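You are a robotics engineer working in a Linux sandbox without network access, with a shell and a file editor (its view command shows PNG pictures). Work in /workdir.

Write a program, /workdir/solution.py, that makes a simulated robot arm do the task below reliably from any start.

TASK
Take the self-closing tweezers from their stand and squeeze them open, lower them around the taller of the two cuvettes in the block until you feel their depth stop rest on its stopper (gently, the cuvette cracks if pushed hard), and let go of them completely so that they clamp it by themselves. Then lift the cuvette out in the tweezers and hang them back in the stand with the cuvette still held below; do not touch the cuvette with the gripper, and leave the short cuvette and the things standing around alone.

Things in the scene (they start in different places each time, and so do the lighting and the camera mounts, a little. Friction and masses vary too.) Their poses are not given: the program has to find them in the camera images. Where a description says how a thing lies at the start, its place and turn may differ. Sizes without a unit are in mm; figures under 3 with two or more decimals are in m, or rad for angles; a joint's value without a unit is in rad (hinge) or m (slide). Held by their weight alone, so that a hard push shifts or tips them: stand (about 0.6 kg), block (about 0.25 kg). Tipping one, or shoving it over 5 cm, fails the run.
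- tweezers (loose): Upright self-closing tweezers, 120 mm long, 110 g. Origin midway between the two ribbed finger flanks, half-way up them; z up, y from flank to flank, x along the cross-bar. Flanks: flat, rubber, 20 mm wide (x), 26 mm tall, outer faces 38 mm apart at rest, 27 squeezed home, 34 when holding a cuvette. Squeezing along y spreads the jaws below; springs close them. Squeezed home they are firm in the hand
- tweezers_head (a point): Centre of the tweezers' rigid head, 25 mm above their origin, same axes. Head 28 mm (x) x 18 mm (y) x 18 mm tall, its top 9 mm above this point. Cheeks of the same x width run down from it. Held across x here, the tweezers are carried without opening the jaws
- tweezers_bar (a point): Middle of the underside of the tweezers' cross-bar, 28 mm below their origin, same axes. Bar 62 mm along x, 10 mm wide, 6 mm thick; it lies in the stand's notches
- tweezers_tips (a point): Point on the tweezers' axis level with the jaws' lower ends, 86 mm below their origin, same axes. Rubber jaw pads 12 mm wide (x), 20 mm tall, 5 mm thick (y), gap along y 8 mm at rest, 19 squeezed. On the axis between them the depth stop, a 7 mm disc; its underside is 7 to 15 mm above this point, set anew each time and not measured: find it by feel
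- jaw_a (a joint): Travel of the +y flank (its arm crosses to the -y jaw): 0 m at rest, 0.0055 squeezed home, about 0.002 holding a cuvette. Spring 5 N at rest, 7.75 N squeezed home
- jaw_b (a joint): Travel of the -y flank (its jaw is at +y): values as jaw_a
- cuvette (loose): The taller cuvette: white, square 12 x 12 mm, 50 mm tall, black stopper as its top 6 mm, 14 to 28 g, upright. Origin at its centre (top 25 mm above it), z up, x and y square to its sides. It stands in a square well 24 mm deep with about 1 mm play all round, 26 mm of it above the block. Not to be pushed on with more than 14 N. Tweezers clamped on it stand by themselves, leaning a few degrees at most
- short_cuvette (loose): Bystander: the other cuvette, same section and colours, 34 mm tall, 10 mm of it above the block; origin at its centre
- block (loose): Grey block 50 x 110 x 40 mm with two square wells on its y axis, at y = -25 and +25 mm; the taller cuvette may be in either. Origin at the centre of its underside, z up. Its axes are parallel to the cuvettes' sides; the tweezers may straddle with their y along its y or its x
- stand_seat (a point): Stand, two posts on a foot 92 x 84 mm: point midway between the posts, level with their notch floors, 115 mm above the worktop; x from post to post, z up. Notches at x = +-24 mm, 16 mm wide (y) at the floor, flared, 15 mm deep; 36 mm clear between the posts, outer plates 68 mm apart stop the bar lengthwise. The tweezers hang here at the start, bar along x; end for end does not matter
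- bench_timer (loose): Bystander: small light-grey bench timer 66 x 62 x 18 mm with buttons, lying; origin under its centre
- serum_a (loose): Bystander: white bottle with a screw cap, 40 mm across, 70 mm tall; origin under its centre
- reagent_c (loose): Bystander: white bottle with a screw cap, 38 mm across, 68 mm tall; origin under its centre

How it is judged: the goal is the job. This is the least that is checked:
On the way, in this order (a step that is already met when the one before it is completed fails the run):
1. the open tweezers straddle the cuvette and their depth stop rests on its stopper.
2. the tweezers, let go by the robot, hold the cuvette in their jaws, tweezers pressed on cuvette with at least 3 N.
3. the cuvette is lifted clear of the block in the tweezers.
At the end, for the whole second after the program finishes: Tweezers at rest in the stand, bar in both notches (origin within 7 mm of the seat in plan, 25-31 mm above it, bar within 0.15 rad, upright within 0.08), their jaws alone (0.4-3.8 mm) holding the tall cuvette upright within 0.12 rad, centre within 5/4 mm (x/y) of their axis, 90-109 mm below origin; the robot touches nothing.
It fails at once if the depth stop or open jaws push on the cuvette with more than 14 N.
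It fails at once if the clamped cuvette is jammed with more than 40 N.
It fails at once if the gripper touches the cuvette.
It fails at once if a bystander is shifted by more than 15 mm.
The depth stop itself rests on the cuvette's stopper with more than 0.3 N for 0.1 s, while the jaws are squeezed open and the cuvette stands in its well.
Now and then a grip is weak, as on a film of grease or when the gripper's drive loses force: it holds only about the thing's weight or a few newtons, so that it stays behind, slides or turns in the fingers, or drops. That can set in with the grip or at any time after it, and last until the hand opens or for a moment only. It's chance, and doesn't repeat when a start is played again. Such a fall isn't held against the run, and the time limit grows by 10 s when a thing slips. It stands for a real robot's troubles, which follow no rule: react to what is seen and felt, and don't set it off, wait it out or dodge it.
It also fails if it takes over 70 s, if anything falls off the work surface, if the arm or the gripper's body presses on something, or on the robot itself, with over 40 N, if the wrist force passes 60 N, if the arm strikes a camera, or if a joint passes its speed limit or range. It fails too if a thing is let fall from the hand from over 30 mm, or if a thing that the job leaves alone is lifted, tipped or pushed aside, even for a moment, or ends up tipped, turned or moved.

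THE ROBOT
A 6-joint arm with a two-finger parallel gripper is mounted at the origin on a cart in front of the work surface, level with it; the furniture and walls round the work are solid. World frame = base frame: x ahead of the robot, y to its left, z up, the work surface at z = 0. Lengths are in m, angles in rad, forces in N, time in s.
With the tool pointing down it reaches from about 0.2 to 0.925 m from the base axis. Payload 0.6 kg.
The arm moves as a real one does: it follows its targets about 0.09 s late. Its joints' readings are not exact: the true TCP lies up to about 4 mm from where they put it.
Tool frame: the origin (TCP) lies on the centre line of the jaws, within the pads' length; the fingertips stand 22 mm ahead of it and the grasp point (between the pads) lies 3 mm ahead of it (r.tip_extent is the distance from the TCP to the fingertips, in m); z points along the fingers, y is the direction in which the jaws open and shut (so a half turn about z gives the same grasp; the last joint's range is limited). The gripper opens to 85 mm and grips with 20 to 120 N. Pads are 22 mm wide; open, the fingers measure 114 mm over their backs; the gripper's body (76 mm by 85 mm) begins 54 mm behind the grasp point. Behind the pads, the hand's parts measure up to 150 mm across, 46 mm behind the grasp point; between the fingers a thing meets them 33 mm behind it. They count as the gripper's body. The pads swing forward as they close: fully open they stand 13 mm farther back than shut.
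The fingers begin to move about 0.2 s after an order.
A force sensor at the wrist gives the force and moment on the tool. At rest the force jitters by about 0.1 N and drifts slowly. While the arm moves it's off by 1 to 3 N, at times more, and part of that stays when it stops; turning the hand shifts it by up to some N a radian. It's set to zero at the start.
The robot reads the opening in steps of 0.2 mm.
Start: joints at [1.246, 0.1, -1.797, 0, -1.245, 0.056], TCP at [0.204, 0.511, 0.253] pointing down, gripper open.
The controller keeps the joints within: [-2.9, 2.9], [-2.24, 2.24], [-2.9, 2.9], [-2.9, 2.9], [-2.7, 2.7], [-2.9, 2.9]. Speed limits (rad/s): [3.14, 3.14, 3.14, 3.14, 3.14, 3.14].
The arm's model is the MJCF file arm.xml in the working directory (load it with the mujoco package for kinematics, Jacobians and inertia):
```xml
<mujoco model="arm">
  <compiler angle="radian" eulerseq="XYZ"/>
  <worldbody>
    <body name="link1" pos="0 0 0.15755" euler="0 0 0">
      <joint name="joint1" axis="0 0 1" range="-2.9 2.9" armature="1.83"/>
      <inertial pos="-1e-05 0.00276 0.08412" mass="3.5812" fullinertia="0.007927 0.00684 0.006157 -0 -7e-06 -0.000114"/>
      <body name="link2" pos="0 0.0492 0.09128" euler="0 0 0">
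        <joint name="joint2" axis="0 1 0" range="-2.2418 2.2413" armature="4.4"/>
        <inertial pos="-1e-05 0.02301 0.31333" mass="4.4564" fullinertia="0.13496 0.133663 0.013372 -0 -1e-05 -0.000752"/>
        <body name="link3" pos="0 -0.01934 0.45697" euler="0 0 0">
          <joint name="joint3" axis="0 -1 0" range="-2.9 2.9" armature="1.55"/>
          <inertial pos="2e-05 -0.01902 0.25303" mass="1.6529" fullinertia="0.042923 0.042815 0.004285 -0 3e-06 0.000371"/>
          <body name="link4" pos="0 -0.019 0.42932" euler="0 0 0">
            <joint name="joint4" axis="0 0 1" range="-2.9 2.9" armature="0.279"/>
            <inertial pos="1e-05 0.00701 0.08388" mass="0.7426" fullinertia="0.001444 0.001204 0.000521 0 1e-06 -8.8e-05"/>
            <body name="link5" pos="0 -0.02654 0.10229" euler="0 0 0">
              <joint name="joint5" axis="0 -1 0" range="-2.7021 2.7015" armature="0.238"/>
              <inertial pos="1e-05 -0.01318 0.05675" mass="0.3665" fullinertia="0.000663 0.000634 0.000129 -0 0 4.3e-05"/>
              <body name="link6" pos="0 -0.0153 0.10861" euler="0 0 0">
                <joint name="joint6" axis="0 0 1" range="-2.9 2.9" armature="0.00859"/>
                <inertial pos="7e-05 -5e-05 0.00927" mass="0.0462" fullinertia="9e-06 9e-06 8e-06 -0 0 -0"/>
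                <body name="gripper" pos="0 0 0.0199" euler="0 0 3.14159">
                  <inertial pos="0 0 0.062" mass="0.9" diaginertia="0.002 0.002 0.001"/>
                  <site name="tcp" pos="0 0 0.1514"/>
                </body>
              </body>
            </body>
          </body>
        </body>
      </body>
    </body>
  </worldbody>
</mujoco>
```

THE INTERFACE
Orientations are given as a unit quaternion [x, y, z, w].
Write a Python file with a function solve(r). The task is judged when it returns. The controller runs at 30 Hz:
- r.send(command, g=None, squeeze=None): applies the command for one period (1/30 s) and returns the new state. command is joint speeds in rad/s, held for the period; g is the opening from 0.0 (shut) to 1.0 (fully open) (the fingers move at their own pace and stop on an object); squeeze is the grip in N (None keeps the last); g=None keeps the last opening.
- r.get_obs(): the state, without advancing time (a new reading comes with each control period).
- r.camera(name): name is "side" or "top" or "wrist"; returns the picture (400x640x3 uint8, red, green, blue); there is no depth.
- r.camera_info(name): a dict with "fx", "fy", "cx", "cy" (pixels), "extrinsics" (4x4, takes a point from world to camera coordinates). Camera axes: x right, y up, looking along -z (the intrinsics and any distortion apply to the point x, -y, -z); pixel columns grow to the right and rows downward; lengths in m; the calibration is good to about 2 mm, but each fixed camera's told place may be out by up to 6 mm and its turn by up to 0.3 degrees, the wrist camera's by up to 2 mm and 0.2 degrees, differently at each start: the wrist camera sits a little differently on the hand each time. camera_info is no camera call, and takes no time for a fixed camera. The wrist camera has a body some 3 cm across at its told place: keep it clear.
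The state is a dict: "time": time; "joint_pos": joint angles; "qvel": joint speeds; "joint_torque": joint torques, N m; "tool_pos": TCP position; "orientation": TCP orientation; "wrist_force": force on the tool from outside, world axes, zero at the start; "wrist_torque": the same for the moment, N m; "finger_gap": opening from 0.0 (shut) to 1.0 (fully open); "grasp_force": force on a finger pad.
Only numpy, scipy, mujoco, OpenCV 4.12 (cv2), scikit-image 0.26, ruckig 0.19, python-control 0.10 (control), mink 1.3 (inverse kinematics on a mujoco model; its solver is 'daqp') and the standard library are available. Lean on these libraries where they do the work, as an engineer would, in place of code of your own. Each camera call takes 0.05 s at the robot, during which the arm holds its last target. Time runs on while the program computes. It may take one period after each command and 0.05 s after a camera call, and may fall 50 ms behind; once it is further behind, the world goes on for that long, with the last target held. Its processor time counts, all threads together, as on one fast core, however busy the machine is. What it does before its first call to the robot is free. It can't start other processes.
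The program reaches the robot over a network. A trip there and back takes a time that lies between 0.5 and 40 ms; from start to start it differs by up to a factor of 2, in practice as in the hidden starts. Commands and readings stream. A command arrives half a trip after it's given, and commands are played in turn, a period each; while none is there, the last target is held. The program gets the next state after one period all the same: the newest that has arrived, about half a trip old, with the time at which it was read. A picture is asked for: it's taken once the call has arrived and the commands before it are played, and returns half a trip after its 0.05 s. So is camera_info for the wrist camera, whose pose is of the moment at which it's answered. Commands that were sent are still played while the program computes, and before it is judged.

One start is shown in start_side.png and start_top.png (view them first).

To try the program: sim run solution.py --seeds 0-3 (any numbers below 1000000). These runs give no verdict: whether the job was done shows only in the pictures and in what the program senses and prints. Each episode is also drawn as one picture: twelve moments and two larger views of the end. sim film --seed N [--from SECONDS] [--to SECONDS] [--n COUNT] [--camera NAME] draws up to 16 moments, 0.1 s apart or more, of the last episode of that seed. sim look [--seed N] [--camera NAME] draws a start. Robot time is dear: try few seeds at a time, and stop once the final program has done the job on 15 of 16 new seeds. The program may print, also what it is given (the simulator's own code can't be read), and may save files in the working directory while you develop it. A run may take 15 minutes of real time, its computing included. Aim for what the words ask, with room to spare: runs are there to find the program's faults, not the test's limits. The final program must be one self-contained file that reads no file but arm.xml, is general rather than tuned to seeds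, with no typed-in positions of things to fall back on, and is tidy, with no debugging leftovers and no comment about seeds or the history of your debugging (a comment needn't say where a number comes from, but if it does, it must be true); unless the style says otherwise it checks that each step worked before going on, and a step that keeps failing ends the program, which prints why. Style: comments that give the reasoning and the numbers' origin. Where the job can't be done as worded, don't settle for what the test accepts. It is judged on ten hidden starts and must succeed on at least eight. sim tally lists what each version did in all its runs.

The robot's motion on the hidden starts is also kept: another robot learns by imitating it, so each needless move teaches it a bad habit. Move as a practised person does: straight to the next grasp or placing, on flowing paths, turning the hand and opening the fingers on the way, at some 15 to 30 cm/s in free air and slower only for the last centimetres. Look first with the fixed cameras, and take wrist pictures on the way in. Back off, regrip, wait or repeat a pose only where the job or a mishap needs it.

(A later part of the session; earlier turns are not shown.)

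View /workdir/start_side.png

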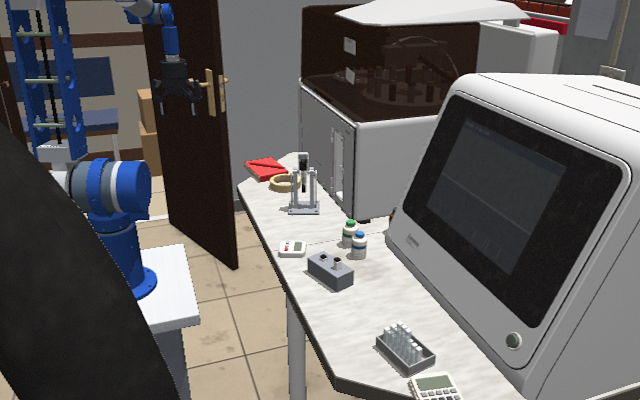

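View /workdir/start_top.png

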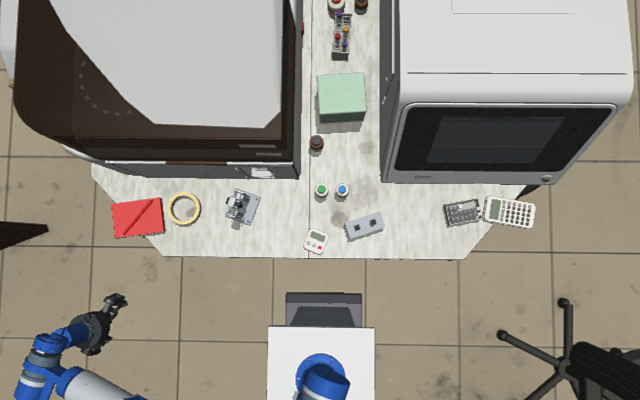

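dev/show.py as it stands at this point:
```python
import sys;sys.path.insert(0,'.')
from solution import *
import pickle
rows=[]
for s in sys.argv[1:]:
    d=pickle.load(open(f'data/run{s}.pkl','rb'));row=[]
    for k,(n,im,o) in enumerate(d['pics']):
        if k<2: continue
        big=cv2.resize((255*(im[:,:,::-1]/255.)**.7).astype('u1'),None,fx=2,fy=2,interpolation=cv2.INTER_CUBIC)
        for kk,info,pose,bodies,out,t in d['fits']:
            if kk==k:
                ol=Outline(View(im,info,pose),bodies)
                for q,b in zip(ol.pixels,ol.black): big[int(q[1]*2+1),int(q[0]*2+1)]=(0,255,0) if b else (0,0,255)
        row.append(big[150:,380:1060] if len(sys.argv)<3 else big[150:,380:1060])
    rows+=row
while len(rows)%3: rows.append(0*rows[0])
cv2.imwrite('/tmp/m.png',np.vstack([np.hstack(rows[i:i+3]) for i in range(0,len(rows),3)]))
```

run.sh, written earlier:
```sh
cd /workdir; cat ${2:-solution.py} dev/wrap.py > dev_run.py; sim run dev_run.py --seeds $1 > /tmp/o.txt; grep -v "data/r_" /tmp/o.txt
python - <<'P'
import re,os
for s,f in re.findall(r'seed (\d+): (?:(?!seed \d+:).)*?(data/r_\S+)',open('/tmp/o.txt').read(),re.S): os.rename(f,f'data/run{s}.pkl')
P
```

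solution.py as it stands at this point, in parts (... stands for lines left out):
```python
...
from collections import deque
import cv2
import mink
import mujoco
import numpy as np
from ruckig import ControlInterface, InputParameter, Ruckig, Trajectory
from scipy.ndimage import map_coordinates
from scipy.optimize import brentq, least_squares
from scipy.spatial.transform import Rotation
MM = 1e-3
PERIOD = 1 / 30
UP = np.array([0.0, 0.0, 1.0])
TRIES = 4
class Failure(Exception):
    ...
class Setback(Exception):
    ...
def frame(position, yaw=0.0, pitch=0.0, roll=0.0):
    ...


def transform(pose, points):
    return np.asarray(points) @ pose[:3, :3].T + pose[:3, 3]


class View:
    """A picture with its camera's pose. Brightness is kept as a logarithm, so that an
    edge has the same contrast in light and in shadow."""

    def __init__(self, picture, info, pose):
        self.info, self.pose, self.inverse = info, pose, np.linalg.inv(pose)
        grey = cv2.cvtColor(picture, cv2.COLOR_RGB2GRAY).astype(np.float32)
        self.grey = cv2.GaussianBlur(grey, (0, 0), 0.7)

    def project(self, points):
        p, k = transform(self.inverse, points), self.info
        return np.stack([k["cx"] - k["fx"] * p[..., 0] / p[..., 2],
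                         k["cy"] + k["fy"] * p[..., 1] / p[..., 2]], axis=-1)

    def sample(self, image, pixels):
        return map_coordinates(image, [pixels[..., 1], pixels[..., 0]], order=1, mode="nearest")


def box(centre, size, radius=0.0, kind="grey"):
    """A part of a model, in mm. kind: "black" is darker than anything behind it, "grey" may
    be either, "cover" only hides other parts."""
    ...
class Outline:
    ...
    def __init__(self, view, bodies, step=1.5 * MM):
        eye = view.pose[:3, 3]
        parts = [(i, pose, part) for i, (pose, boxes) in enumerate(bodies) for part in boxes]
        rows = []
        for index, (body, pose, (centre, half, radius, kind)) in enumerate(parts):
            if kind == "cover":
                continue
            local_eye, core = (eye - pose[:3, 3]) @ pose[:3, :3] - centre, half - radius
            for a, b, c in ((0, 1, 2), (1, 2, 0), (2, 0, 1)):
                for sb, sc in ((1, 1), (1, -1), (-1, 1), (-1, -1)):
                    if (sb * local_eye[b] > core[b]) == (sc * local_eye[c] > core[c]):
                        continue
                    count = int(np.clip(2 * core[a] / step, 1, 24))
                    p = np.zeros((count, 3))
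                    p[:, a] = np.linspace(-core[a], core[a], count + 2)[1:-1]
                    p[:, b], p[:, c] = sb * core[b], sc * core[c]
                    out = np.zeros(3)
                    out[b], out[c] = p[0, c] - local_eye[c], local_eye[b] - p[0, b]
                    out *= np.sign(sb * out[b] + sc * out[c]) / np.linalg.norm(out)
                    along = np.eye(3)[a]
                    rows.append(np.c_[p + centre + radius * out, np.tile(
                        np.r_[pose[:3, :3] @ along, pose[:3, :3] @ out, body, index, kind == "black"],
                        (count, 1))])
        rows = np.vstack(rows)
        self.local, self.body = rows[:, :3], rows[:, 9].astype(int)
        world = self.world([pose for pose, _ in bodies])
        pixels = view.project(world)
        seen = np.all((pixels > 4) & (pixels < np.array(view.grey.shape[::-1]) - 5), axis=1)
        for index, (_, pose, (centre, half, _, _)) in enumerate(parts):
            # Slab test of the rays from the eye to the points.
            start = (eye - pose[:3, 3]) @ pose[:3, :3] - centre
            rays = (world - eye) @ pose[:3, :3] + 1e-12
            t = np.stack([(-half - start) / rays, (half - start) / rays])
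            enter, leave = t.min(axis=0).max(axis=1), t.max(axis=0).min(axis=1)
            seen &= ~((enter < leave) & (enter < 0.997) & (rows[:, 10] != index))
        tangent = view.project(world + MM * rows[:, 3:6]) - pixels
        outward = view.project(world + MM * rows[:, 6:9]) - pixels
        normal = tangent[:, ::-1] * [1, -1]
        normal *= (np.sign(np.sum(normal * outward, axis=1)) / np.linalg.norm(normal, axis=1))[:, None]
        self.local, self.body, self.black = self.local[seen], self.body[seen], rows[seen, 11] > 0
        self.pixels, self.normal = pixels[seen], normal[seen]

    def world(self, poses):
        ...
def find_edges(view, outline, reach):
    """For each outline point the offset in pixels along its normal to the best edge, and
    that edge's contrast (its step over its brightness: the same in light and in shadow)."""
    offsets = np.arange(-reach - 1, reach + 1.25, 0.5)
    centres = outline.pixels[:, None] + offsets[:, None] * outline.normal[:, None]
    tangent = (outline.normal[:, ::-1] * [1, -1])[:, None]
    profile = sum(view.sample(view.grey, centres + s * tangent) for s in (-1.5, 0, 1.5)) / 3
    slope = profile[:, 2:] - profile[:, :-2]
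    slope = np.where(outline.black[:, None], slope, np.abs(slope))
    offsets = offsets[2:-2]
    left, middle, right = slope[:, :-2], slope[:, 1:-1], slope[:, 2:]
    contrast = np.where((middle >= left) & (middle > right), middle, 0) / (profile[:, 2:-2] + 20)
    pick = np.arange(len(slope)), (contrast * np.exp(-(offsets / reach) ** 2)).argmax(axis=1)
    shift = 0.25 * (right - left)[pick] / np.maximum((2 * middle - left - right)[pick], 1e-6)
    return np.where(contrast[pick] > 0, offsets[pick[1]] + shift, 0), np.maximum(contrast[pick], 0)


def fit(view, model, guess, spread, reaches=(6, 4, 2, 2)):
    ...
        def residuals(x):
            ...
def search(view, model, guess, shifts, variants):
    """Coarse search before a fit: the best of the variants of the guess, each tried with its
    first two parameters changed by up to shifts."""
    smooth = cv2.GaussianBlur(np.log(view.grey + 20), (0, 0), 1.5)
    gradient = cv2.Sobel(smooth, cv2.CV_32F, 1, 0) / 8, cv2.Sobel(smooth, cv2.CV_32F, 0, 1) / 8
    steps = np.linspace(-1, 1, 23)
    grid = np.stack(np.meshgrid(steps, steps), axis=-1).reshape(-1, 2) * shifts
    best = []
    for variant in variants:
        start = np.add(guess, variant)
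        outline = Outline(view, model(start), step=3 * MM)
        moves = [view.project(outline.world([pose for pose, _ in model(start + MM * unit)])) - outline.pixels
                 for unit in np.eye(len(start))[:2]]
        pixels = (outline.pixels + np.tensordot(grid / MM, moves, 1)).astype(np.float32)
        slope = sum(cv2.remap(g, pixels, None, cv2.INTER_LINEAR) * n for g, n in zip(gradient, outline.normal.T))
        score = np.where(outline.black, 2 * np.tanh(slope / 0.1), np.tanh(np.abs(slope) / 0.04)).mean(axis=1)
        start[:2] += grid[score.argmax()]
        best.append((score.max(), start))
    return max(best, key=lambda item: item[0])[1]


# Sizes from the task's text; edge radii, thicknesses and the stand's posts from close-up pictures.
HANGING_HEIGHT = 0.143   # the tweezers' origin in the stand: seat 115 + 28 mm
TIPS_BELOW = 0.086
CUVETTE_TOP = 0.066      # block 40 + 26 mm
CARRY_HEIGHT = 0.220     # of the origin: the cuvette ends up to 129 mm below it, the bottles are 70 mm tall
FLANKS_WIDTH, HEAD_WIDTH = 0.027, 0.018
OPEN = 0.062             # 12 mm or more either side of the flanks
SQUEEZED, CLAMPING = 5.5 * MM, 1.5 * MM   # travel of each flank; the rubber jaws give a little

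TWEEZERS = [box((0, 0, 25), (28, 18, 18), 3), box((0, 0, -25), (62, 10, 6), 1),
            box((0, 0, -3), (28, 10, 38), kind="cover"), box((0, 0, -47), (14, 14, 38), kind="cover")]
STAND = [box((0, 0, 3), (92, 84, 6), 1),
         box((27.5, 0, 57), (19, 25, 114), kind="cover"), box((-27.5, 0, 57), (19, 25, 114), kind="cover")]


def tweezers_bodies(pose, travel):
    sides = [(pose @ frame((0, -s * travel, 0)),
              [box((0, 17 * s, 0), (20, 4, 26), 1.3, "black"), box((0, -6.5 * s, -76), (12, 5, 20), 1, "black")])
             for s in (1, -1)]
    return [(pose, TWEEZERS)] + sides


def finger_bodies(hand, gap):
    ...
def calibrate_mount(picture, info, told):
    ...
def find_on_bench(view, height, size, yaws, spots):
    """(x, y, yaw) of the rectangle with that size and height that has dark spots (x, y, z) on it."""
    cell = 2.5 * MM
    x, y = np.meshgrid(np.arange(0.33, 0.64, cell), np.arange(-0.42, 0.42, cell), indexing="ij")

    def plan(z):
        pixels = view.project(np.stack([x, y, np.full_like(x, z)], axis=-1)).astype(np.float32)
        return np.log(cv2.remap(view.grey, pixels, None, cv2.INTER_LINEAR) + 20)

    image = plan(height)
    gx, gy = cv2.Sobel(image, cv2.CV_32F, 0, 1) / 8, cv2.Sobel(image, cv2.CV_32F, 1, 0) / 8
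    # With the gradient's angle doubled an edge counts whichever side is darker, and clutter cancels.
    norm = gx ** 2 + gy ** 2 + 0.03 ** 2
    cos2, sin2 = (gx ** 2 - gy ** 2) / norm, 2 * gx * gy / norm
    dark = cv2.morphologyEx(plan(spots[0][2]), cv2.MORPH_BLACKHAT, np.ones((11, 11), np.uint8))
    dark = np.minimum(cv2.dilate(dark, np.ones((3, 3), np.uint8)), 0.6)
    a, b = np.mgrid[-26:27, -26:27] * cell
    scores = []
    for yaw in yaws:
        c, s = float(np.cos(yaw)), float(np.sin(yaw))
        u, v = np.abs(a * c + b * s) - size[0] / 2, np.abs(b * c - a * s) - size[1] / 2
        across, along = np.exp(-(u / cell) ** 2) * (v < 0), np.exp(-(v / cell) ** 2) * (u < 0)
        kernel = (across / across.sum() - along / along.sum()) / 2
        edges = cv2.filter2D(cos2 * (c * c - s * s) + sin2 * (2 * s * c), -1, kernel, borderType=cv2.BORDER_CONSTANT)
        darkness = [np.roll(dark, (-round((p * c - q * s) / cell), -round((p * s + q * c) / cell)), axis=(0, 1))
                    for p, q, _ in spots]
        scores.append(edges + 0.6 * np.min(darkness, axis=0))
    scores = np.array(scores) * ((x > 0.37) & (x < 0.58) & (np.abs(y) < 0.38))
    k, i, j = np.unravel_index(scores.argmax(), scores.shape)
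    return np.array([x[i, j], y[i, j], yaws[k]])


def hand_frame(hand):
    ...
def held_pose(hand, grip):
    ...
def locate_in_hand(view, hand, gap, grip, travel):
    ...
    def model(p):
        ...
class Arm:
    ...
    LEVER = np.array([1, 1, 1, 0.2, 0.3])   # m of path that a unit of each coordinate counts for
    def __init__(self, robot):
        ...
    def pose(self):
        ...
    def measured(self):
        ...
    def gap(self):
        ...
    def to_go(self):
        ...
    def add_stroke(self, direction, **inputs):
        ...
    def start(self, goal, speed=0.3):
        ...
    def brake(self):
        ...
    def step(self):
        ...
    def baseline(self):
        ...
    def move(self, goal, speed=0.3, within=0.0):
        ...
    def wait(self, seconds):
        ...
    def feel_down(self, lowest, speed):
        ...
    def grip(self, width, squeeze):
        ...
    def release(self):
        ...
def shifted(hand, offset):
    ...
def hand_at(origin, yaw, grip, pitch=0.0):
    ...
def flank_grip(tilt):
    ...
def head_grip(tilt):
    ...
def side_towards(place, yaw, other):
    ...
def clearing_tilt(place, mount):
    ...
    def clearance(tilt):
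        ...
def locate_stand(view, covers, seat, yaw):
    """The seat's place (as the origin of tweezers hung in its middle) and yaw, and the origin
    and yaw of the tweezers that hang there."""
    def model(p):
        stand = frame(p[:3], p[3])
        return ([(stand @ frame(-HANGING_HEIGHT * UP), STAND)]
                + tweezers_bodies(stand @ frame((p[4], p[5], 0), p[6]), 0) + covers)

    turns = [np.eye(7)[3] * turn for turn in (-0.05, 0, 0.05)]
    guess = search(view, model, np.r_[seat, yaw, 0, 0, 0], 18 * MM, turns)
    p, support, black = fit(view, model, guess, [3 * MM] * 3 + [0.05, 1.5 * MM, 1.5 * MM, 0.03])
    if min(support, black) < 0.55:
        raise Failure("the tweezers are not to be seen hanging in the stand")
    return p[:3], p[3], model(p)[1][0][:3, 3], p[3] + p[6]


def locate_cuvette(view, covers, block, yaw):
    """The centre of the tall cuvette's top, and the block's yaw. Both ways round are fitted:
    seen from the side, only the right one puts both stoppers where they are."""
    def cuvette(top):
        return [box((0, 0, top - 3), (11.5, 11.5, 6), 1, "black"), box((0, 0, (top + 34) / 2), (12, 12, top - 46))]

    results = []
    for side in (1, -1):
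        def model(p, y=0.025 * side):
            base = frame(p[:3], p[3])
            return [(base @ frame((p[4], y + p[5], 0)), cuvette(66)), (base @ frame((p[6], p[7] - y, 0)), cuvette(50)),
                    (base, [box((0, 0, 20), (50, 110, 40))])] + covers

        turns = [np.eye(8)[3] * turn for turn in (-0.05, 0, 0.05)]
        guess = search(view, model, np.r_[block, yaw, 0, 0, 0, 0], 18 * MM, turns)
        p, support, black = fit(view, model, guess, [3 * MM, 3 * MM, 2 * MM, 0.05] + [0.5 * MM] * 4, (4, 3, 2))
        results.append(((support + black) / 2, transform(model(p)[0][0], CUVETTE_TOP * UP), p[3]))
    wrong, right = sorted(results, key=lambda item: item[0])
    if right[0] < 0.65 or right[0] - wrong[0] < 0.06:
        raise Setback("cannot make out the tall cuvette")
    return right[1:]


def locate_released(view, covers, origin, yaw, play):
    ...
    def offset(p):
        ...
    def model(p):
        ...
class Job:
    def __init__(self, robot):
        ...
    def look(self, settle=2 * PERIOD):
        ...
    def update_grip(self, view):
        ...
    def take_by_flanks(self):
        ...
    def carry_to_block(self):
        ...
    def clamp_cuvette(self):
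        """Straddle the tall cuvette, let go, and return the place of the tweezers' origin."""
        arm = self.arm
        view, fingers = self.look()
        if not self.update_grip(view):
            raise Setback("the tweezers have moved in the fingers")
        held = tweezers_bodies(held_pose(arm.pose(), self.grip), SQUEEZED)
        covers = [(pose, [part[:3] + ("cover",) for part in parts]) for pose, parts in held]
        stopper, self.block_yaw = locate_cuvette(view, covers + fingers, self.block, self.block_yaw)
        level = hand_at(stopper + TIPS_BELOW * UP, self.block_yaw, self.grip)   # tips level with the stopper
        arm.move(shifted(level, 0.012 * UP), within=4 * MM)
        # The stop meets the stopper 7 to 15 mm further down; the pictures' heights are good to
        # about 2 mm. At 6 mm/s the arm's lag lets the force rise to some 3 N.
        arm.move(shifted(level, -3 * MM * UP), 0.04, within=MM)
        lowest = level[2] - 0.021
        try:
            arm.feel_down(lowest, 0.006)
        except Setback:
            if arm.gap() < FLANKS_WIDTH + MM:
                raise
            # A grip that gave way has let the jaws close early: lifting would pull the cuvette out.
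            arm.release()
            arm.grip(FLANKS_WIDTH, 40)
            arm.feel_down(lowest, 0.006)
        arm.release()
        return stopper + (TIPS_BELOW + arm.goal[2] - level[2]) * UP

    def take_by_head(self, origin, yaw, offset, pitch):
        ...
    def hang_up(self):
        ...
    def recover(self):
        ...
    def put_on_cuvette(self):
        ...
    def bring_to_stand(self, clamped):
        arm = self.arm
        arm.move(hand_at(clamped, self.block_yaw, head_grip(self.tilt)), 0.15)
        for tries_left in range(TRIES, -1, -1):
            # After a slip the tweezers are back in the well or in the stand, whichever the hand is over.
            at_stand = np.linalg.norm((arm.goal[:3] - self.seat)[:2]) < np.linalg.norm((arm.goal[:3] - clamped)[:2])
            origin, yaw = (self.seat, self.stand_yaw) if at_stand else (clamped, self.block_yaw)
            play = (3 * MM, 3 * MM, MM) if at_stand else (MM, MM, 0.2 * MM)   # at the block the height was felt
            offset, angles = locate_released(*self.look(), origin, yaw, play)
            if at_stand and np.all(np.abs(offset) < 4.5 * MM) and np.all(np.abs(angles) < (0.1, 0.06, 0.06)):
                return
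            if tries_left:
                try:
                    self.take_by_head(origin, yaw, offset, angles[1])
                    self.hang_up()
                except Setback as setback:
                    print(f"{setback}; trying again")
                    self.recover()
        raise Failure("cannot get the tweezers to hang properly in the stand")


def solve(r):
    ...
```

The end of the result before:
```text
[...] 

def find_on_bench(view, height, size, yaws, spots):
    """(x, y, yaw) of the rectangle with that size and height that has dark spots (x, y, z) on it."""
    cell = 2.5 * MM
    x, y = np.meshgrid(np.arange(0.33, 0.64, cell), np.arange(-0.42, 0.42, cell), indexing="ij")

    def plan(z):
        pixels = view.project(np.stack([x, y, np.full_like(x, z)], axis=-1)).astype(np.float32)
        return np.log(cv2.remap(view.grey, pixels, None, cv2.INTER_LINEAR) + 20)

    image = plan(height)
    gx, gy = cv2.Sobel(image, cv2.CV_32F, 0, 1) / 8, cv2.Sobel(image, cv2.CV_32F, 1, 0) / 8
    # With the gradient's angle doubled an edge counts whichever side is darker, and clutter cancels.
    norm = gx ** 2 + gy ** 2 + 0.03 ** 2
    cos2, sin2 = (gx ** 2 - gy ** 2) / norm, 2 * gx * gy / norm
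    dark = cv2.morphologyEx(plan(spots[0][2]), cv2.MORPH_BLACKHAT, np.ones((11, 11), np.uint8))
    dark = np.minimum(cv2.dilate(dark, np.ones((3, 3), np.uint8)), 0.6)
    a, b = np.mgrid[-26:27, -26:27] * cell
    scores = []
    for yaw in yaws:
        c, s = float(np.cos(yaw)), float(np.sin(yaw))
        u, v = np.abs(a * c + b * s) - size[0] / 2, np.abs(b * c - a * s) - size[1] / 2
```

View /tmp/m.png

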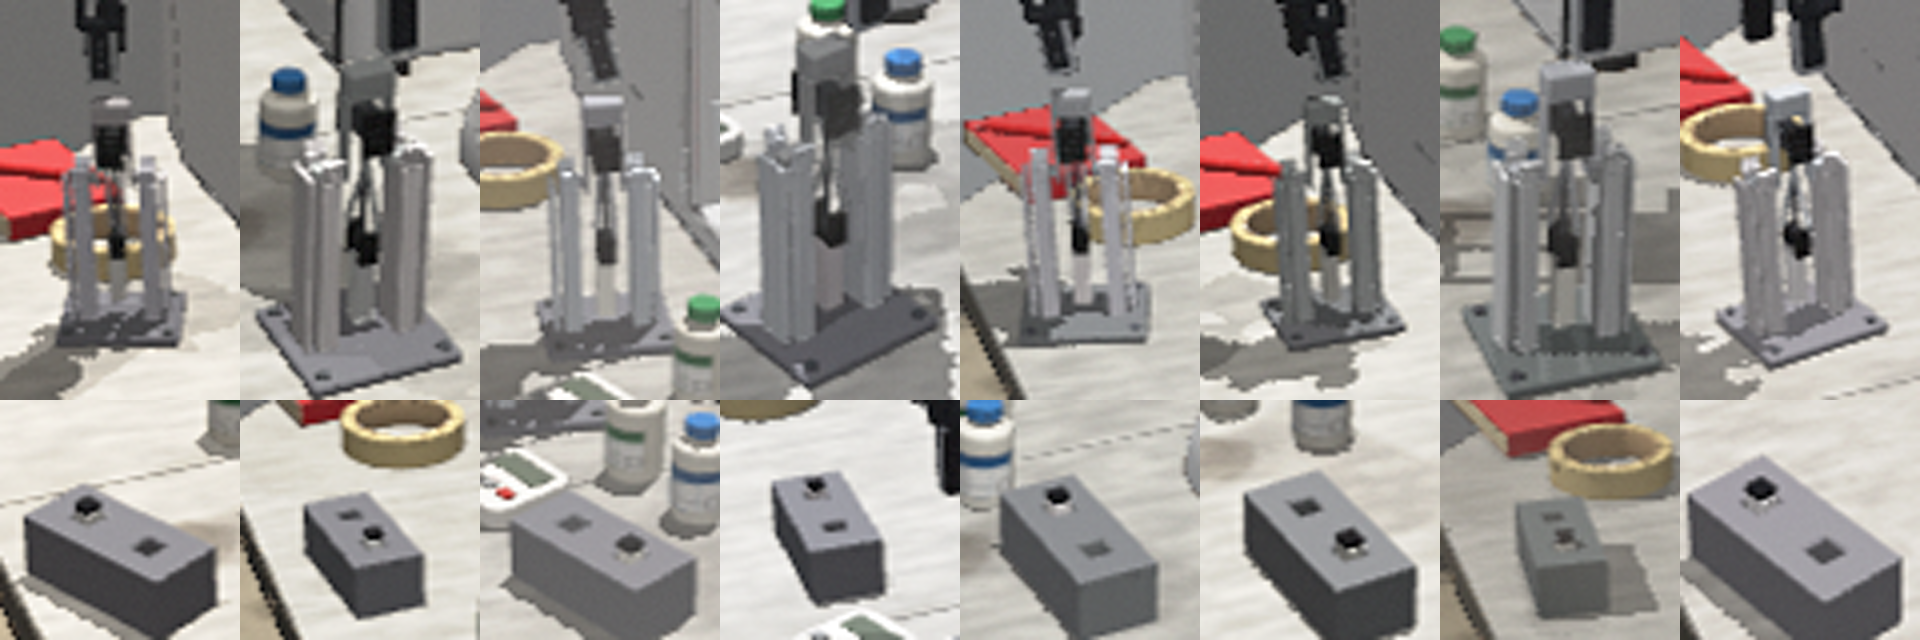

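```bash
cd /workdir; python - <<'E'
s=open('solution.py').read()
def rep(a,b):
    global s
    assert a in s,a
    s=s.replace(a,b)
rep('''"""A picture with its camera's pose. Brightness is kept as a logarithm, so that an
    edge has the same contrast in light and in shadow."""''','''"""A grey picture with its camera's calibration and pose."""''')
rep('''    def sample(self, image, pixels):
        return map_coordinates(image, ''','''    def sample(self, pixels):
        return map_coordinates(self.grey, ''')
rep("view.sample(view.grey, ","view.sample(")
rep("        rows = []\n        for index","        rows = []   # point, edge direction, outward direction, body, part, is black\n        for index")
rep("                    if (sb * local_eye[b]","                    # An edge is on the silhouette when just one of its two faces is turned to the eye.\n                    if (sb * local_eye[b]")
rep("    scores = np.array(scores) * (","    # Only the strip of bench between its front edge and the analysers counts.\n    scores = np.array(scores) * (")
rep('''            at_stand = np.linalg.norm((arm.goal[:3] - self.seat)[:2]) < np.linalg.norm((arm.goal[:3] - clamped)[:2])
''','''            at_stand, at_block = (np.linalg.norm(arm.goal[:2] - place[:2]) < 0.05 for place in (self.seat, clamped))
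            if not (at_stand or at_block):
                raise Failure("the tweezers fell on the way to the stand")
''')
rep("the tweezers are not to be seen hanging in the stand","the tweezers do not hang in the stand: fallen, or not made out")
open('solution.py','w').write(s)
E
python -m pyflakes solution.py; awk 'length>120' solution.py
sed 's/self.tilt = max(.*/self.tilt = 0.52/' solution.py > /tmp/tilt.py; bash dev/run.sh 3 /tmp/tilt.py; sim run solution.py --seeds 200-207
```

```text
seed 3: ran (18.4 s, 0.36 s of it while the program computed)
  peaks (forces smoothed over 0.04 s; joint_speed as a share of its limit): {'wrist_N': 3.96, 'joint_speed': 0.65}
      3.6 stand 0.75/0.85 (array([ 0.5045, -0.1737,  0.1419]), 0.08)
      7.0 in_hand 0.75/0.75 0.81/0.86 [-1.2  0.3 -1.8]
      7.1 cuvette 0.64/0.68 0.76/0.70 (array([0.4767, 0.2014, 0.0649]), -0.3)
          touch at -14.1
     11.2 released 0.83/0.82 (array([ 0.4, -1.1, -0. ]), array([ 0.   ,  0.011, -0.008]), 1.5)
     14.5 in_hand 0.85/0.94 0.73/0.86 [-0.4 -0.6  0.5]
          touch at 0.5
     17.1 released 0.80/0.85 (array([ 0.8, -1. , -0.6]), array([ 0.002,  0.004, -0.003]), 1.3)
    Done: the tweezers hang in the stand with the tall cuvette in their jaws.
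    force dips []
1 run
seed 200: ran (16.17 s, 0.34 s of it while the program computed)
  peaks (forces smoothed over 0.04 s; joint_speed as a share of its limit): {'wrist_N': 7.03, 'joint_speed': 0.23}
  printed:
    Done: the tweezers hang in the stand with the tall cuvette in their jaws.
seed 201: ran (16.6 s, 0.34 s of it while the program computed)
  peaks (forces smoothed over 0.04 s; joint_speed as a share of its limit): {'wrist_N': 6.45, 'joint_speed': 0.21}
  printed:
    Done: the tweezers hang in the stand with the tall cuvette in their jaws.
seed 202: ran (16.89 s, 0.33 s of it while the program computed)
  peaks (forces smoothed over 0.04 s; joint_speed as a share of its limit): {'wrist_N': 6.35, 'joint_speed': 0.26}
  printed:
    Done: the tweezers hang in the stand with the tall cuvette in their jaws.
seed 203: ran (15.39 s, 0.33 s of it while the program computed)
  peaks (forces smoothed over 0.04 s; joint_speed as a share of its limit): {'wrist_N': 5.64, 'joint_speed': 0.35}
  printed:
    Done: the tweezers hang in the stand with the tall cuvette in their jaws.
seed 204: ran (17.29 s, 0.23 s of it while the program computed)
  peaks (forces smoothed over 0.04 s; joint_speed as a share of its limit): {'wrist_N': 5.37, 'joint_speed': 0.37}
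  printed:
    Done: the tweezers hang in the stand with the tall cuvette in their jaws.
seed 205: ran (15.47 s, 0.34 s of it while the program computed)
  peaks (forces smoothed over 0.04 s; joint_speed as a share of its limit): {'wrist_N': 6.04, 'joint_speed': 0.31}
  printed:
    Done: the tweezers hang in the stand with the tall cuvette in their jaws.
seed 206: ran (16.94 s, 0.34 s of it while the program computed)
  peaks (forces smoothed over 0.04 s; joint_speed as a share of its limit): {'wrist_N': 6.89, 'joint_speed': 0.38}
  printed:
    Done: the tweezers hang in the stand with the tall cuvette in their jaws.
seed 207: ran (14.75 s, 0.33 s of it while the program computed)
  peaks (forces smoothed over 0.04 s; joint_speed as a share of its limit): {'wrist_N': 5.08, 'joint_speed': 0.28}
  printed:
    Done: the tweezers hang in the stand with the tall cuvette in their jaws.
seed 200 drawn, picture: /workdir/pics/film_77_200.png
seed 201 drawn, picture: /workdir/pics/film_77_201.png
seed 202 drawn, picture: /workdir/pics/film_77_202.png
seed 203 drawn, picture: /workdir/pics/film_77_203.png
seed 204 drawn, picture: /workdir/pics/film_77_204.png
seed 205 drawn, picture: /workdir/pics/film_77_205.png
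seed 206 drawn, picture: /workdir/pics/film_77_206.png
seed 207 drawn, picture: /workdir/pics/film_77_207.png
8 run
```

```bash
cd /workdir; sed -i 's/380:1060/280:960/g' dev/show.py; python dev/show.py 3
```

View /tmp/m.png

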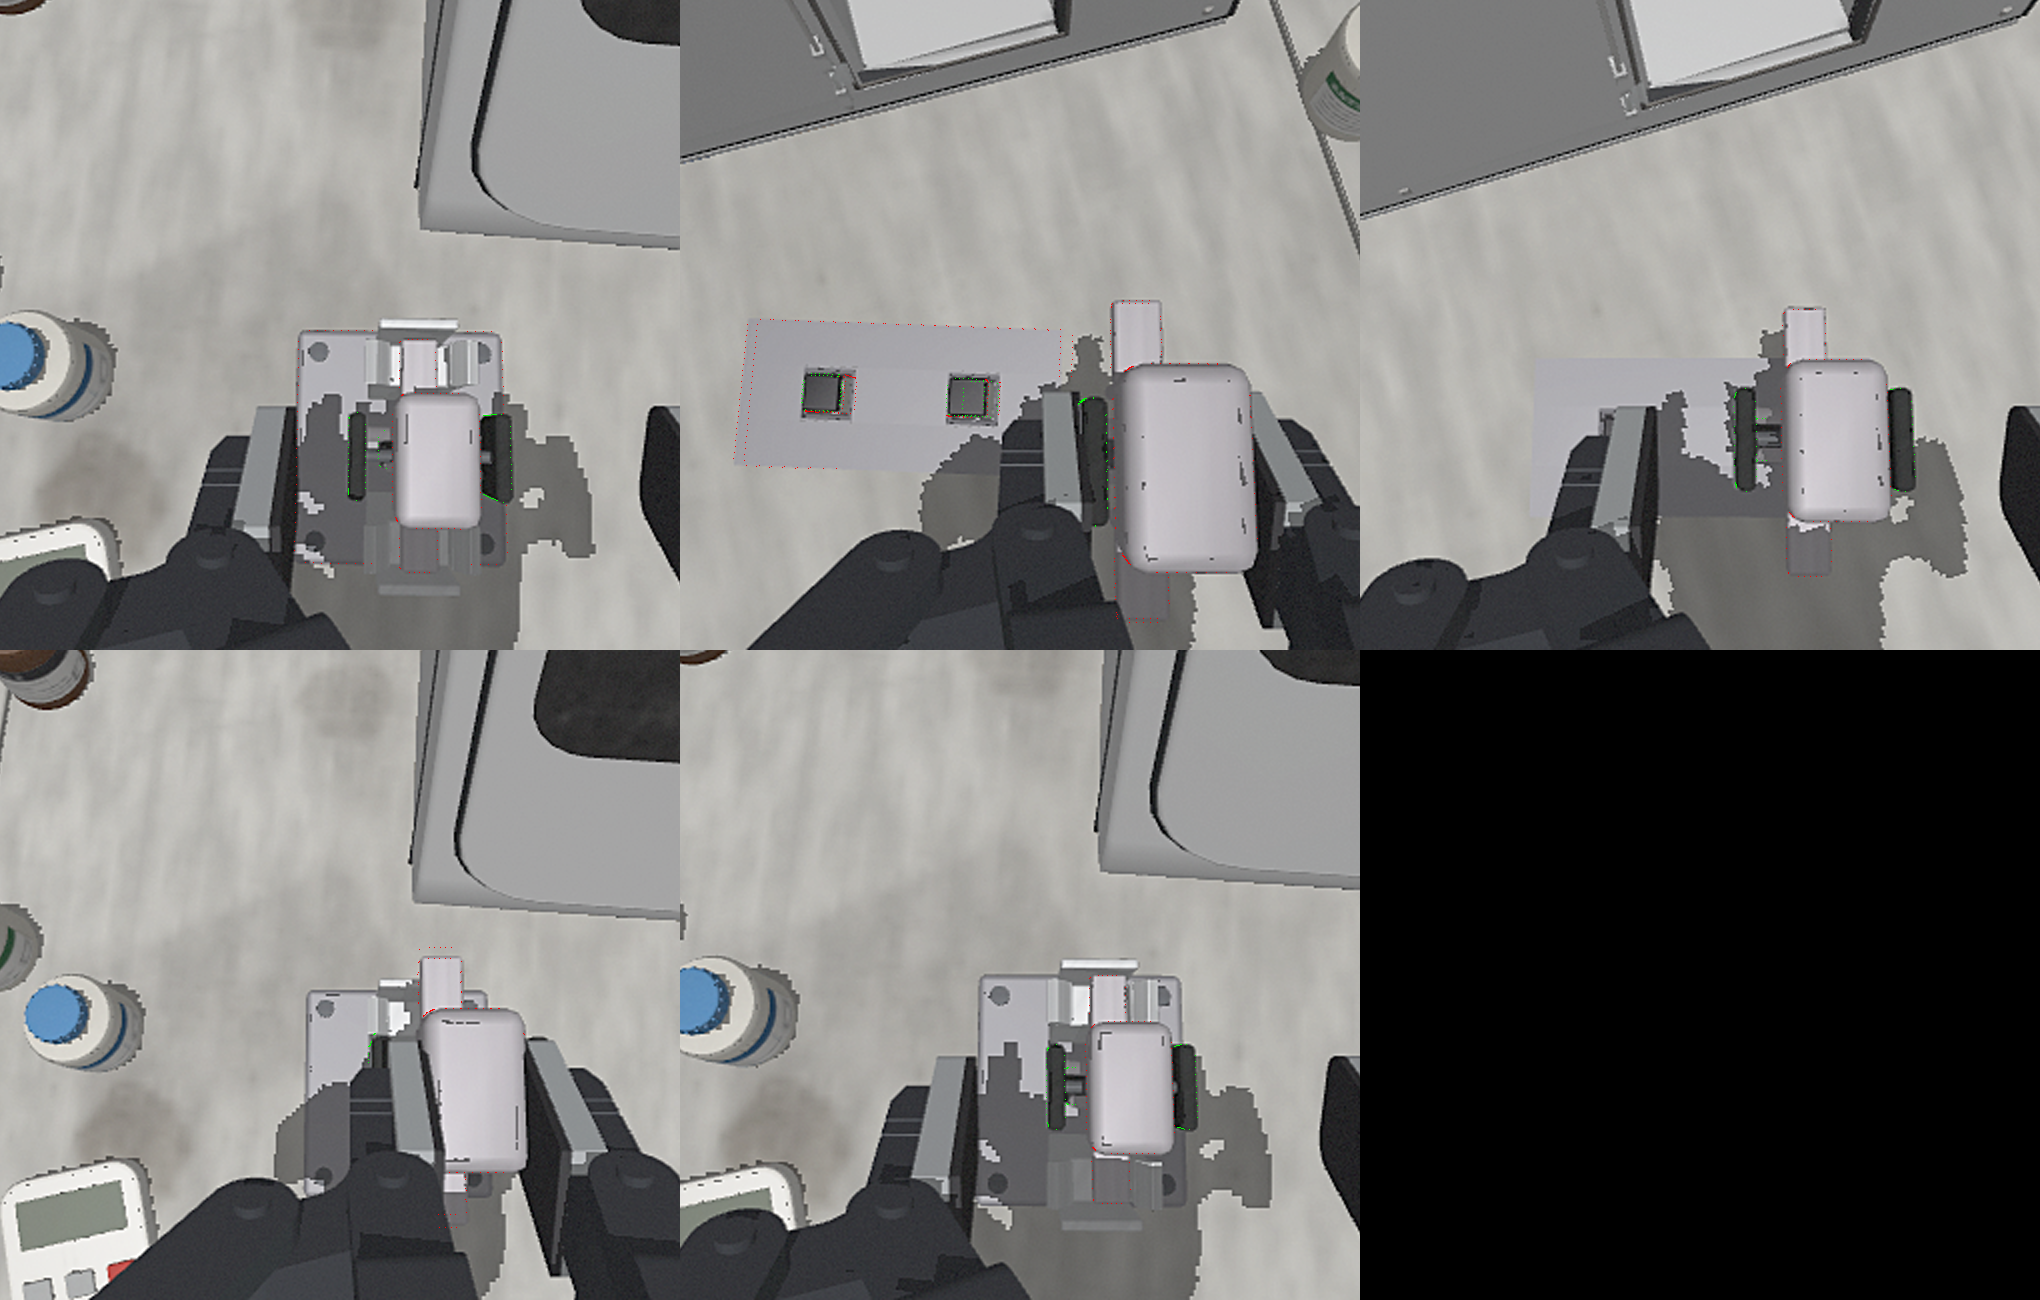

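```bash
cd /workdir; cat > dev/t5.py <<'E'
import sys,glob,pickle,re,numpy as np
src=open('solution.py').read()
def variant(w):
    s=src
    if w: s=s.replace("(base, [box((0, 0, 20), (50, 110, 40))])",f"(base, [box((0, 0, 20), (50, 110, 40))]+[box((0, y, 40), ({w}, {w}, 0.1)) for y in (25, -25)])")
    s=s.replace("    if right[0] < 0.65","    return wrong,right\n    if right[0] < 0.65")
    g={};exec(s,g);return g
V=[variant(w) for w in (0,15,16,17)]
for f in sorted(glob.glob('data/run*.pkl')):
    d=pickle.load(open(f,'rb'));F=[x for x in d['fits'] if len(x[4][0])==8 and x[4][0][2]<.02][:2]
    if len(F)<2: continue
    k,info,pose,bodies,out,t=F[0];row=[]
    for g in V:
        w,r=g['locate_cuvette'](g['View'](d['pics'][k][1],info,pose),bodies[3:],np.r_[out[0][:2]+[.006,-.005],0],out[0][3]+.02)
        if g is V[0]: ref=r[1]
        row.append('%.2f %.2f %s'%(r[0],r[0]-w[0],((r[1]-ref)*1e3).round(1)))
    print(f[8:-4].ljust(4),' | '.join(x.ljust(28) for x in row))
E
OMP_NUM_THREADS=1 python dev/t5.py
```

```text
0    0.91 0.58 [0. 0. 0.]         | 0.90 0.57 [-0.  -0.  -0.1]   | 0.90 0.58 [-0.  -0.1 -0.1]   | 0.86 0.57 [-0.  -0.  -0.1]  
1    0.87 0.44 [0. 0. 0.]         | 0.84 0.42 [-0.  0. -0.]      | 0.84 0.42 [-0.   0.  -0.1]   | 0.86 0.43 [-0.   0.  -0.1]  
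10   0.90 0.27 [0. 0. 0.]         | 0.87 0.59 [-0.  -0.1 -0.2]   | 0.91 0.54 [ 0.  -0.1 -0.2]   | 0.91 0.53 [-0.  -0.1 -0.3]  
100  0.91 0.60 [0. 0. 0.]         | 0.89 0.59 [-0.  0.  0.]      | 0.91 0.59 [-0. -0. -0.]      | 0.92 0.58 [0. 0. 0.]        
101  0.92 0.42 [0. 0. 0.]         | 0.90 0.47 [ 0.  -0.   0.1]   | 0.91 0.42 [ 0. -0.  0.]      | 0.91 0.47 [ 0. -0. -0.]     
102  0.92 0.50 [0. 0. 0.]         | 0.89 0.50 [-0.1  0.   0.2]   | 0.91 0.49 [-0.   0.5  1.6]   | 0.92 0.48 [0.  0.2 0.8]     
103  0.92 0.58 [0. 0. 0.]         | 0.89 0.56 [-0.   0.  -0.1]   | 0.90 0.57 [-0.  0. -0.]      | 0.90 0.56 [0.  0.  0.1]     
104  0.88 0.55 [0. 0. 0.]         | 0.83 0.50 [0. 0. 0.]         | 0.87 0.52 [0.  0.  0.1]      | 0.88 0.51 [0. 0. 0.]        
105  0.92 0.54 [0. 0. 0.]         | 0.85 0.51 [0.  0.1 0.2]      | 0.91 0.62 [0.1 0.1 0.4]      | 0.94 0.59 [0.1 0.1 0.3]     
106  0.93 0.58 [0. 0. 0.]         | 0.92 0.57 [ 0. -0.  0.]      | 0.92 0.57 [ 0.  -0.   0.2]   | 0.90 0.57 [ 0.  -0.   0.1]  
107  0.91 0.60 [0. 0. 0.]         | 0.89 0.59 [-0. -0. -0.]      | 0.91 0.57 [-0.  -0.  -0.1]   | 0.92 0.57 [0. 0. 0.]        
11   0.90 0.51 [0. 0. 0.]         | 0.89 0.53 [-0.1 -0.  -0.2]   | 0.87 0.49 [0.1 0.  0.3]      | 0.87 0.54 [0. 0. 0.]        
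12   0.95 0.51 [0. 0. 0.]         | 0.91 0.50 [-0.  0. -0.]      | 0.93 0.50 [-0.  0. -0.]      | 0.92 0.50 [-0.  0. -0.]     
14   0.90 0.26 [0. 0. 0.]         | 0.86 0.25 [-0.1 -0.  -0.4]   | 0.85 0.24 [-0.  -0.   0.1]   | 0.85 0.25 [0.  0.  0.1]     
2    0.89 0.49 [0. 0. 0.]         | 0.87 0.47 [0. 0. 0.]         | 0.89 0.49 [0.  0.  0.1]      | 0.87 0.49 [0.  0.  0.1]     
3    0.75 0.10 [0. 0. 0.]         | 0.82 0.25 [-0.3 -0.8  4.6]   | 0.84 0.29 [-0.3 -0.6  3.6]   | 0.77 0.22 [-0.2 -0.3  2.1]  
4    0.93 0.51 [0. 0. 0.]         | 0.90 0.49 [0.1 0.1 0.4]      | 0.93 0.50 [0.1 0.1 0.4]      | 0.94 0.49 [0.1 0.1 0.6]     
5    0.94 0.55 [0. 0. 0.]         | 0.91 0.53 [-0. -0.  0.]      | 0.93 0.54 [-0.   0.  -0.1]   | 0.96 0.54 [ 0. -0.  0.]     
6    0.91 0.51 [0. 0. 0.]         | 0.87 0.58 [0. 0. 0.]         | 0.90 0.60 [ 0. -0. -0.]      | 0.92 0.60 [0. 0. 0.]        
7    0.91 0.52 [0. 0. 0.]         | 0.89 0.49 [0.  0.  0.1]      | 0.91 0.50 [ 0.  -0.   0.1]   | 0.89 0.51 [-0.  0.  0.]     
8    0.93 0.54 [0. 0. 0.]         | 0.88 0.53 [0. 0. 0.]         | 0.93 0.52 [0.  0.  0.1]      | 0.93 0.52 [0.1 0.1 0.2]     
9    0.93 0.57 [0. 0. 0.]         | 0.89 0.44 [-0.   0.  -0.1]   | 0.93 0.49 [-0.   0.  -0.1]   | 0.92 0.56 [ 0.  -0.   0.1]
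```

```bash
cd /workdir; python - <<'E'
s=open('solution.py').read()
def rep(a,b):
    global s
    assert a in s,a
    s=s.replace(a,b)
rep("(base, [box((0, 0, 20), (50, 110, 40))])] + covers","(base, BLOCK)] + covers")
rep("kind=\"cover\")]\n\n\ndef tweezers_bodies",'''kind="cover")]
# The wells' chamfered rims still show in light that makes the block as bright as the bench.
BLOCK = [box((0, 0, 20), (50, 110, 40))] + [box((0, y, 40), (16.5, 16.5, 0.1)) for y in (25, -25)]


def tweezers_bodies''')
rep("[3 * MM, 3 * MM, 2 * MM, 0.05] + [0.5","[3 * MM, 3 * MM, MM, 0.05] + [0.5")
rep("edge radii, thicknesses and the stand's posts from close-up pictures.","edge radii, thicknesses, posts and rims from close-up pictures.")
open('solution.py','w').write(s)
E
python -m pyflakes solution.py; sim run solution.py --seeds 300-307 | grep -v -e printed: -e drawn; sim run solution.py --seeds 308-315 | grep -v -e printed: -e drawn
python - <<'E'
import cv2,glob,numpy as np
T=[];W=[]
for s in range(300,316):
    im=cv2.imread(glob.glob(f'/workdir/pics/film_*_{s}.png')[0])
    T.append(np.hstack([cv2.resize(im[760:1040,240:440],(143,200)),im[820:1020,720:1060]]))
cv2.imwrite('/tmp/m.png',np.vstack([np.hstack(T[i:i+4]) for i in range(0,16,4)]))
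E
```

View /tmp/m.png

```text
seed 300: ran (17.57 s, 0.34 s of it while the program computed)
  peaks (forces smoothed over 0.04 s; joint_speed as a share of its limit): {'wrist_N': 6.1, 'joint_speed': 0.28}
    Done: the tweezers hang in the stand with the tall cuvette in their jaws.
seed 301: ran (18.25 s, 0.36 s of it while the program computed)
  peaks (forces smoothed over 0.04 s; joint_speed as a share of its limit): {'wrist_N': 6.53, 'joint_speed': 0.33}
    Done: the tweezers hang in the stand with the tall cuvette in their jaws.
seed 302: ran (17.31 s, 0.35 s of it while the program computed)
  peaks (forces smoothed over 0.04 s; joint_speed as a share of its limit): {'wrist_N': 6.23, 'joint_speed': 0.24}
    Done: the tweezers hang in the stand with the tall cuvette in their jaws.
seed 303: ran (17.28 s, 0.36 s of it while the program computed)
  peaks (forces smoothed over 0.04 s; joint_speed as a share of its limit): {'wrist_N': 6.65, 'joint_speed': 0.23}
    Done: the tweezers hang in the stand with the tall cuvette in their jaws.
seed 304: ran (15.42 s, 0.33 s of it while the program computed)
  peaks (forces smoothed over 0.04 s; joint_speed as a share of its limit): {'wrist_N': 5.48, 'joint_speed': 0.18}
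    Done: the tweezers hang in the stand with the tall cuvette in their jaws.
seed 305: ran (18.12 s, 0.33 s of it while the program computed)
  peaks (forces smoothed over 0.04 s; joint_speed as a share of its limit): {'wrist_N': 6.33, 'joint_speed': 0.25}
    Done: the tweezers hang in the stand with the tall cuvette in their jaws.
seed 306: ran (17.39 s, 0.33 s of it while the program computed)
  peaks (forces smoothed over 0.04 s; joint_speed as a share of its limit): {'wrist_N': 6.23, 'joint_speed': 0.39}
    Done: the tweezers hang in the stand with the tall cuvette in their jaws.
seed 307: ran (16.07 s, 0.34 s of it while the program computed)
  peaks (forces smoothed over 0.04 s; joint_speed as a share of its limit): {'wrist_N': 5.37, 'joint_speed': 0.26}
    Done: the tweezers hang in the stand with the tall cuvette in their jaws.
8 run
seed 308: ran (17.62 s, 0.35 s of it while the program computed)
  peaks (forces smoothed over 0.04 s; joint_speed as a share of its limit): {'wrist_N': 6.47, 'joint_speed': 0.24}
    Done: the tweezers hang in the stand with the tall cuvette in their jaws.
seed 309: ran (17.53 s, 0.33 s of it while the program computed)
  peaks (forces smoothed over 0.04 s; joint_speed as a share of its limit): {'wrist_N': 5.1, 'joint_speed': 0.27}
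    Done: the tweezers hang in the stand with the tall cuvette in their jaws.
seed 310: ran (17.14 s, 0.35 s of it while the program computed)
  peaks (forces smoothed over 0.04 s; joint_speed as a share of its limit): {'wrist_N': 7.23, 'joint_speed': 0.23}
    Done: the tweezers hang in the stand with the tall cuvette in their jaws.
seed 311: ran (15.93 s, 0.33 s of it while the program computed)
  peaks (forces smoothed over 0.04 s; joint_speed as a share of its limit): {'wrist_N': 4.75, 'joint_speed': 0.2}
    Done: the tweezers hang in the stand with the tall cuvette in their jaws.
seed 312: ran (17.23 s, 0.3 s of it while the program computed)
  peaks (forces smoothed over 0.04 s; joint_speed as a share of its limit): {'wrist_N': 6.02, 'joint_speed': 0.33}
    Done: the tweezers hang in the stand with the tall cuvette in their jaws.
seed 313: ran (16.94 s, 0.35 s of it while the program computed)
  peaks (forces smoothed over 0.04 s; joint_speed as a share of its limit): {'wrist_N': 5.84, 'joint_speed': 0.37}
    Done: the tweezers hang in the stand with the tall cuvette in their jaws.
seed 314: ran (17.93 s, 0.34 s of it while the program computed)
  peaks (forces smoothed over 0.04 s; joint_speed as a share of its limit): {'wrist_N': 6.3, 'joint_speed': 0.25}
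    Done: the tweezers hang in the stand with the tall cuvette in their jaws.
seed 315: ran (16.45 s, 0.33 s of it while the program computed)
  peaks (forces smoothed over 0.04 s; joint_speed as a share of its limit): {'wrist_N': 4.61, 'joint_speed': 0.41}
    Done: the tweezers hang in the stand with the tall cuvette in their jaws.
8 run
```

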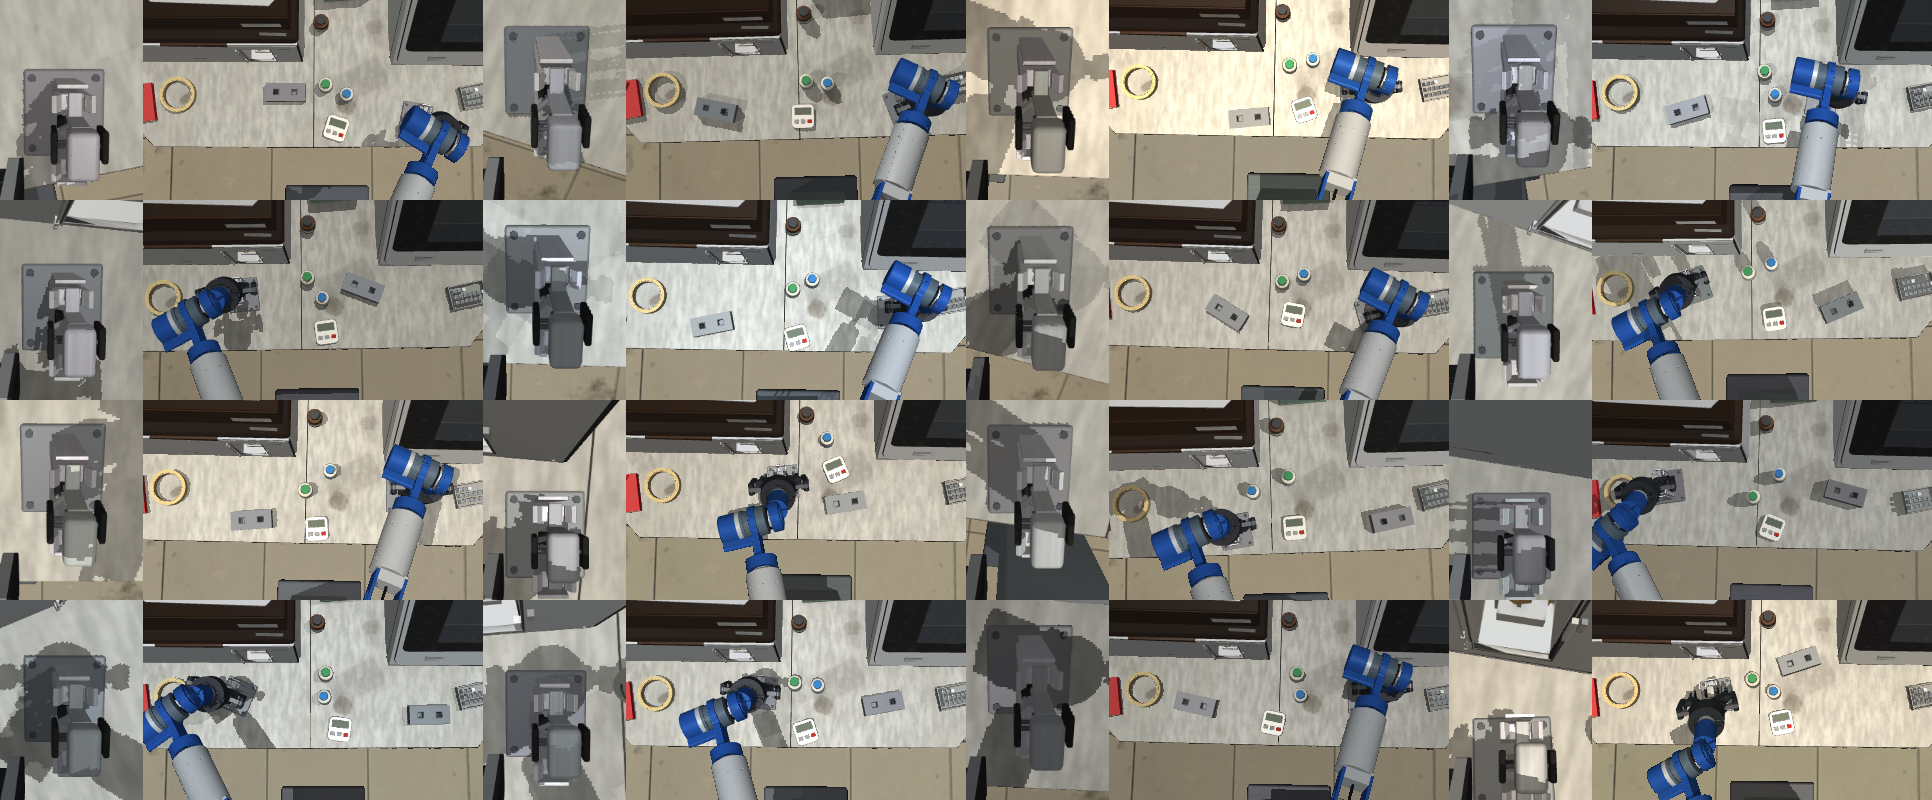

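```bash
cd /workdir; rm -rf dev_run.py __pycache__; sim tally | tail -30; grep -n -i -e seed -e "print(" -e "open(" solution.py; wc -l solution.py
```

```text
versions 1-7: 52 runs
version 8, dev_run.py: 1 runs, on seeds 6; peak wrist force 7 N, highest fall 1 mm, largest shift of a thing to be left alone 0 mm
version 9, dev_run.py: 1 runs, on seeds 7; peak wrist force 8 N, highest fall 1 mm, largest shift of a thing to be left alone 0 mm
version 10, dev_run.py: 1 runs, on seeds 4; peak wrist force 5 N, highest fall 6 mm, largest shift of a thing to be left alone 2 mm
version 11, dev_run.py: 1 runs, on seeds 9; peak wrist force 6 N, highest fall 1 mm, largest shift of a thing to be left alone 1 mm
version 12, probe.py: 1 runs, on seeds 0; peak wrist force 9 N, highest fall 0 mm, largest shift of a thing to be left alone 0 mm
version 13, dev_run.py: 1 runs, on seeds 6; peak wrist force 7 N, highest fall 1 mm, largest shift of a thing to be left alone 0 mm
version 14, dev_run.py: 1 runs, on seeds 10; peak wrist force 6 N, highest fall 1 mm, largest shift of a thing to be left alone 1 mm
version 15, dev_run.py: 1 runs, on seeds 13; peak wrist force 6 N, highest fall 752 mm, largest shift of a thing to be left alone 7 mm
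version 16, dev_run.py: 8 runs, on seeds 100-107; peak wrist force 7 N, highest fall 1 mm, largest shift of a thing to be left alone 1 mm
version 17, dev_run.py: 1 runs, on seeds 3; peak wrist force 4 N, highest fall 1 mm, largest shift of a thing to be left alone 0 mm
version 18, solution.py: 8 runs, on seeds 200-207; peak wrist force 7 N, highest fall 1 mm, largest shift of a thing to be left alone 1 mm
version 19, solution.py as it stands: 16 runs, on seeds 300-315; peak wrist force 7 N, highest fall 1 mm, largest shift of a thing to be left alone 2 mm
660:                print(f"{setback}; trying again")
670:                print(f"{setback}; trying again")
692:                    print(f"{setback}; trying again")
702:        print(f"Stopped: {reason}.")
704:        print("Done: the tweezers hang in the stand with the tall cuvette in their jaws.")
704 solution.py
```

```bash
cd /workdir; python - <<'E'
import sys;sys.path.insert(0,'.');sys.dont_write_bytecode=True
from solution import *
import pickle
for s in (4,9,10,6,7):
    d=pickle.load(open(f'data/run{s}.pkl','rb'));a=pickle.load(open(f'data/s{s}.pkl','rb'))
    b=[x for x in d['fits'] if len(x[4][0])==8][0][4][0];out=[]
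    for im in (a['side'],d['side']):
        v=View(im,d['side_i'],np.linalg.inv(d['side_i']['extrinsics']))
        out.append(fit(v,lambda p:[(frame((p[0],p[1],0),p[2]),BLOCK[:1])],[b[0],b[1],b[3]],[.01,.01,.05],(6,5,4,3,2,2))[0])
    print(s,'block moved (mm, mm, mrad)',((out[1]-out[0])*1e3).round(1))
E
```

```text
4 block moved (mm, mm, mrad) [-0.5  0.3  8.6]
9 block moved (mm, mm, mrad) [-0.6 -0.5  9.6]
10 block moved (mm, mm, mrad) [-0.3  0.1  5.8]
6 block moved (mm, mm, mrad) [ 0.   0.2 -0.2]
7 block moved (mm, mm, mrad) [-0.1 -0.1 -1.8]
```

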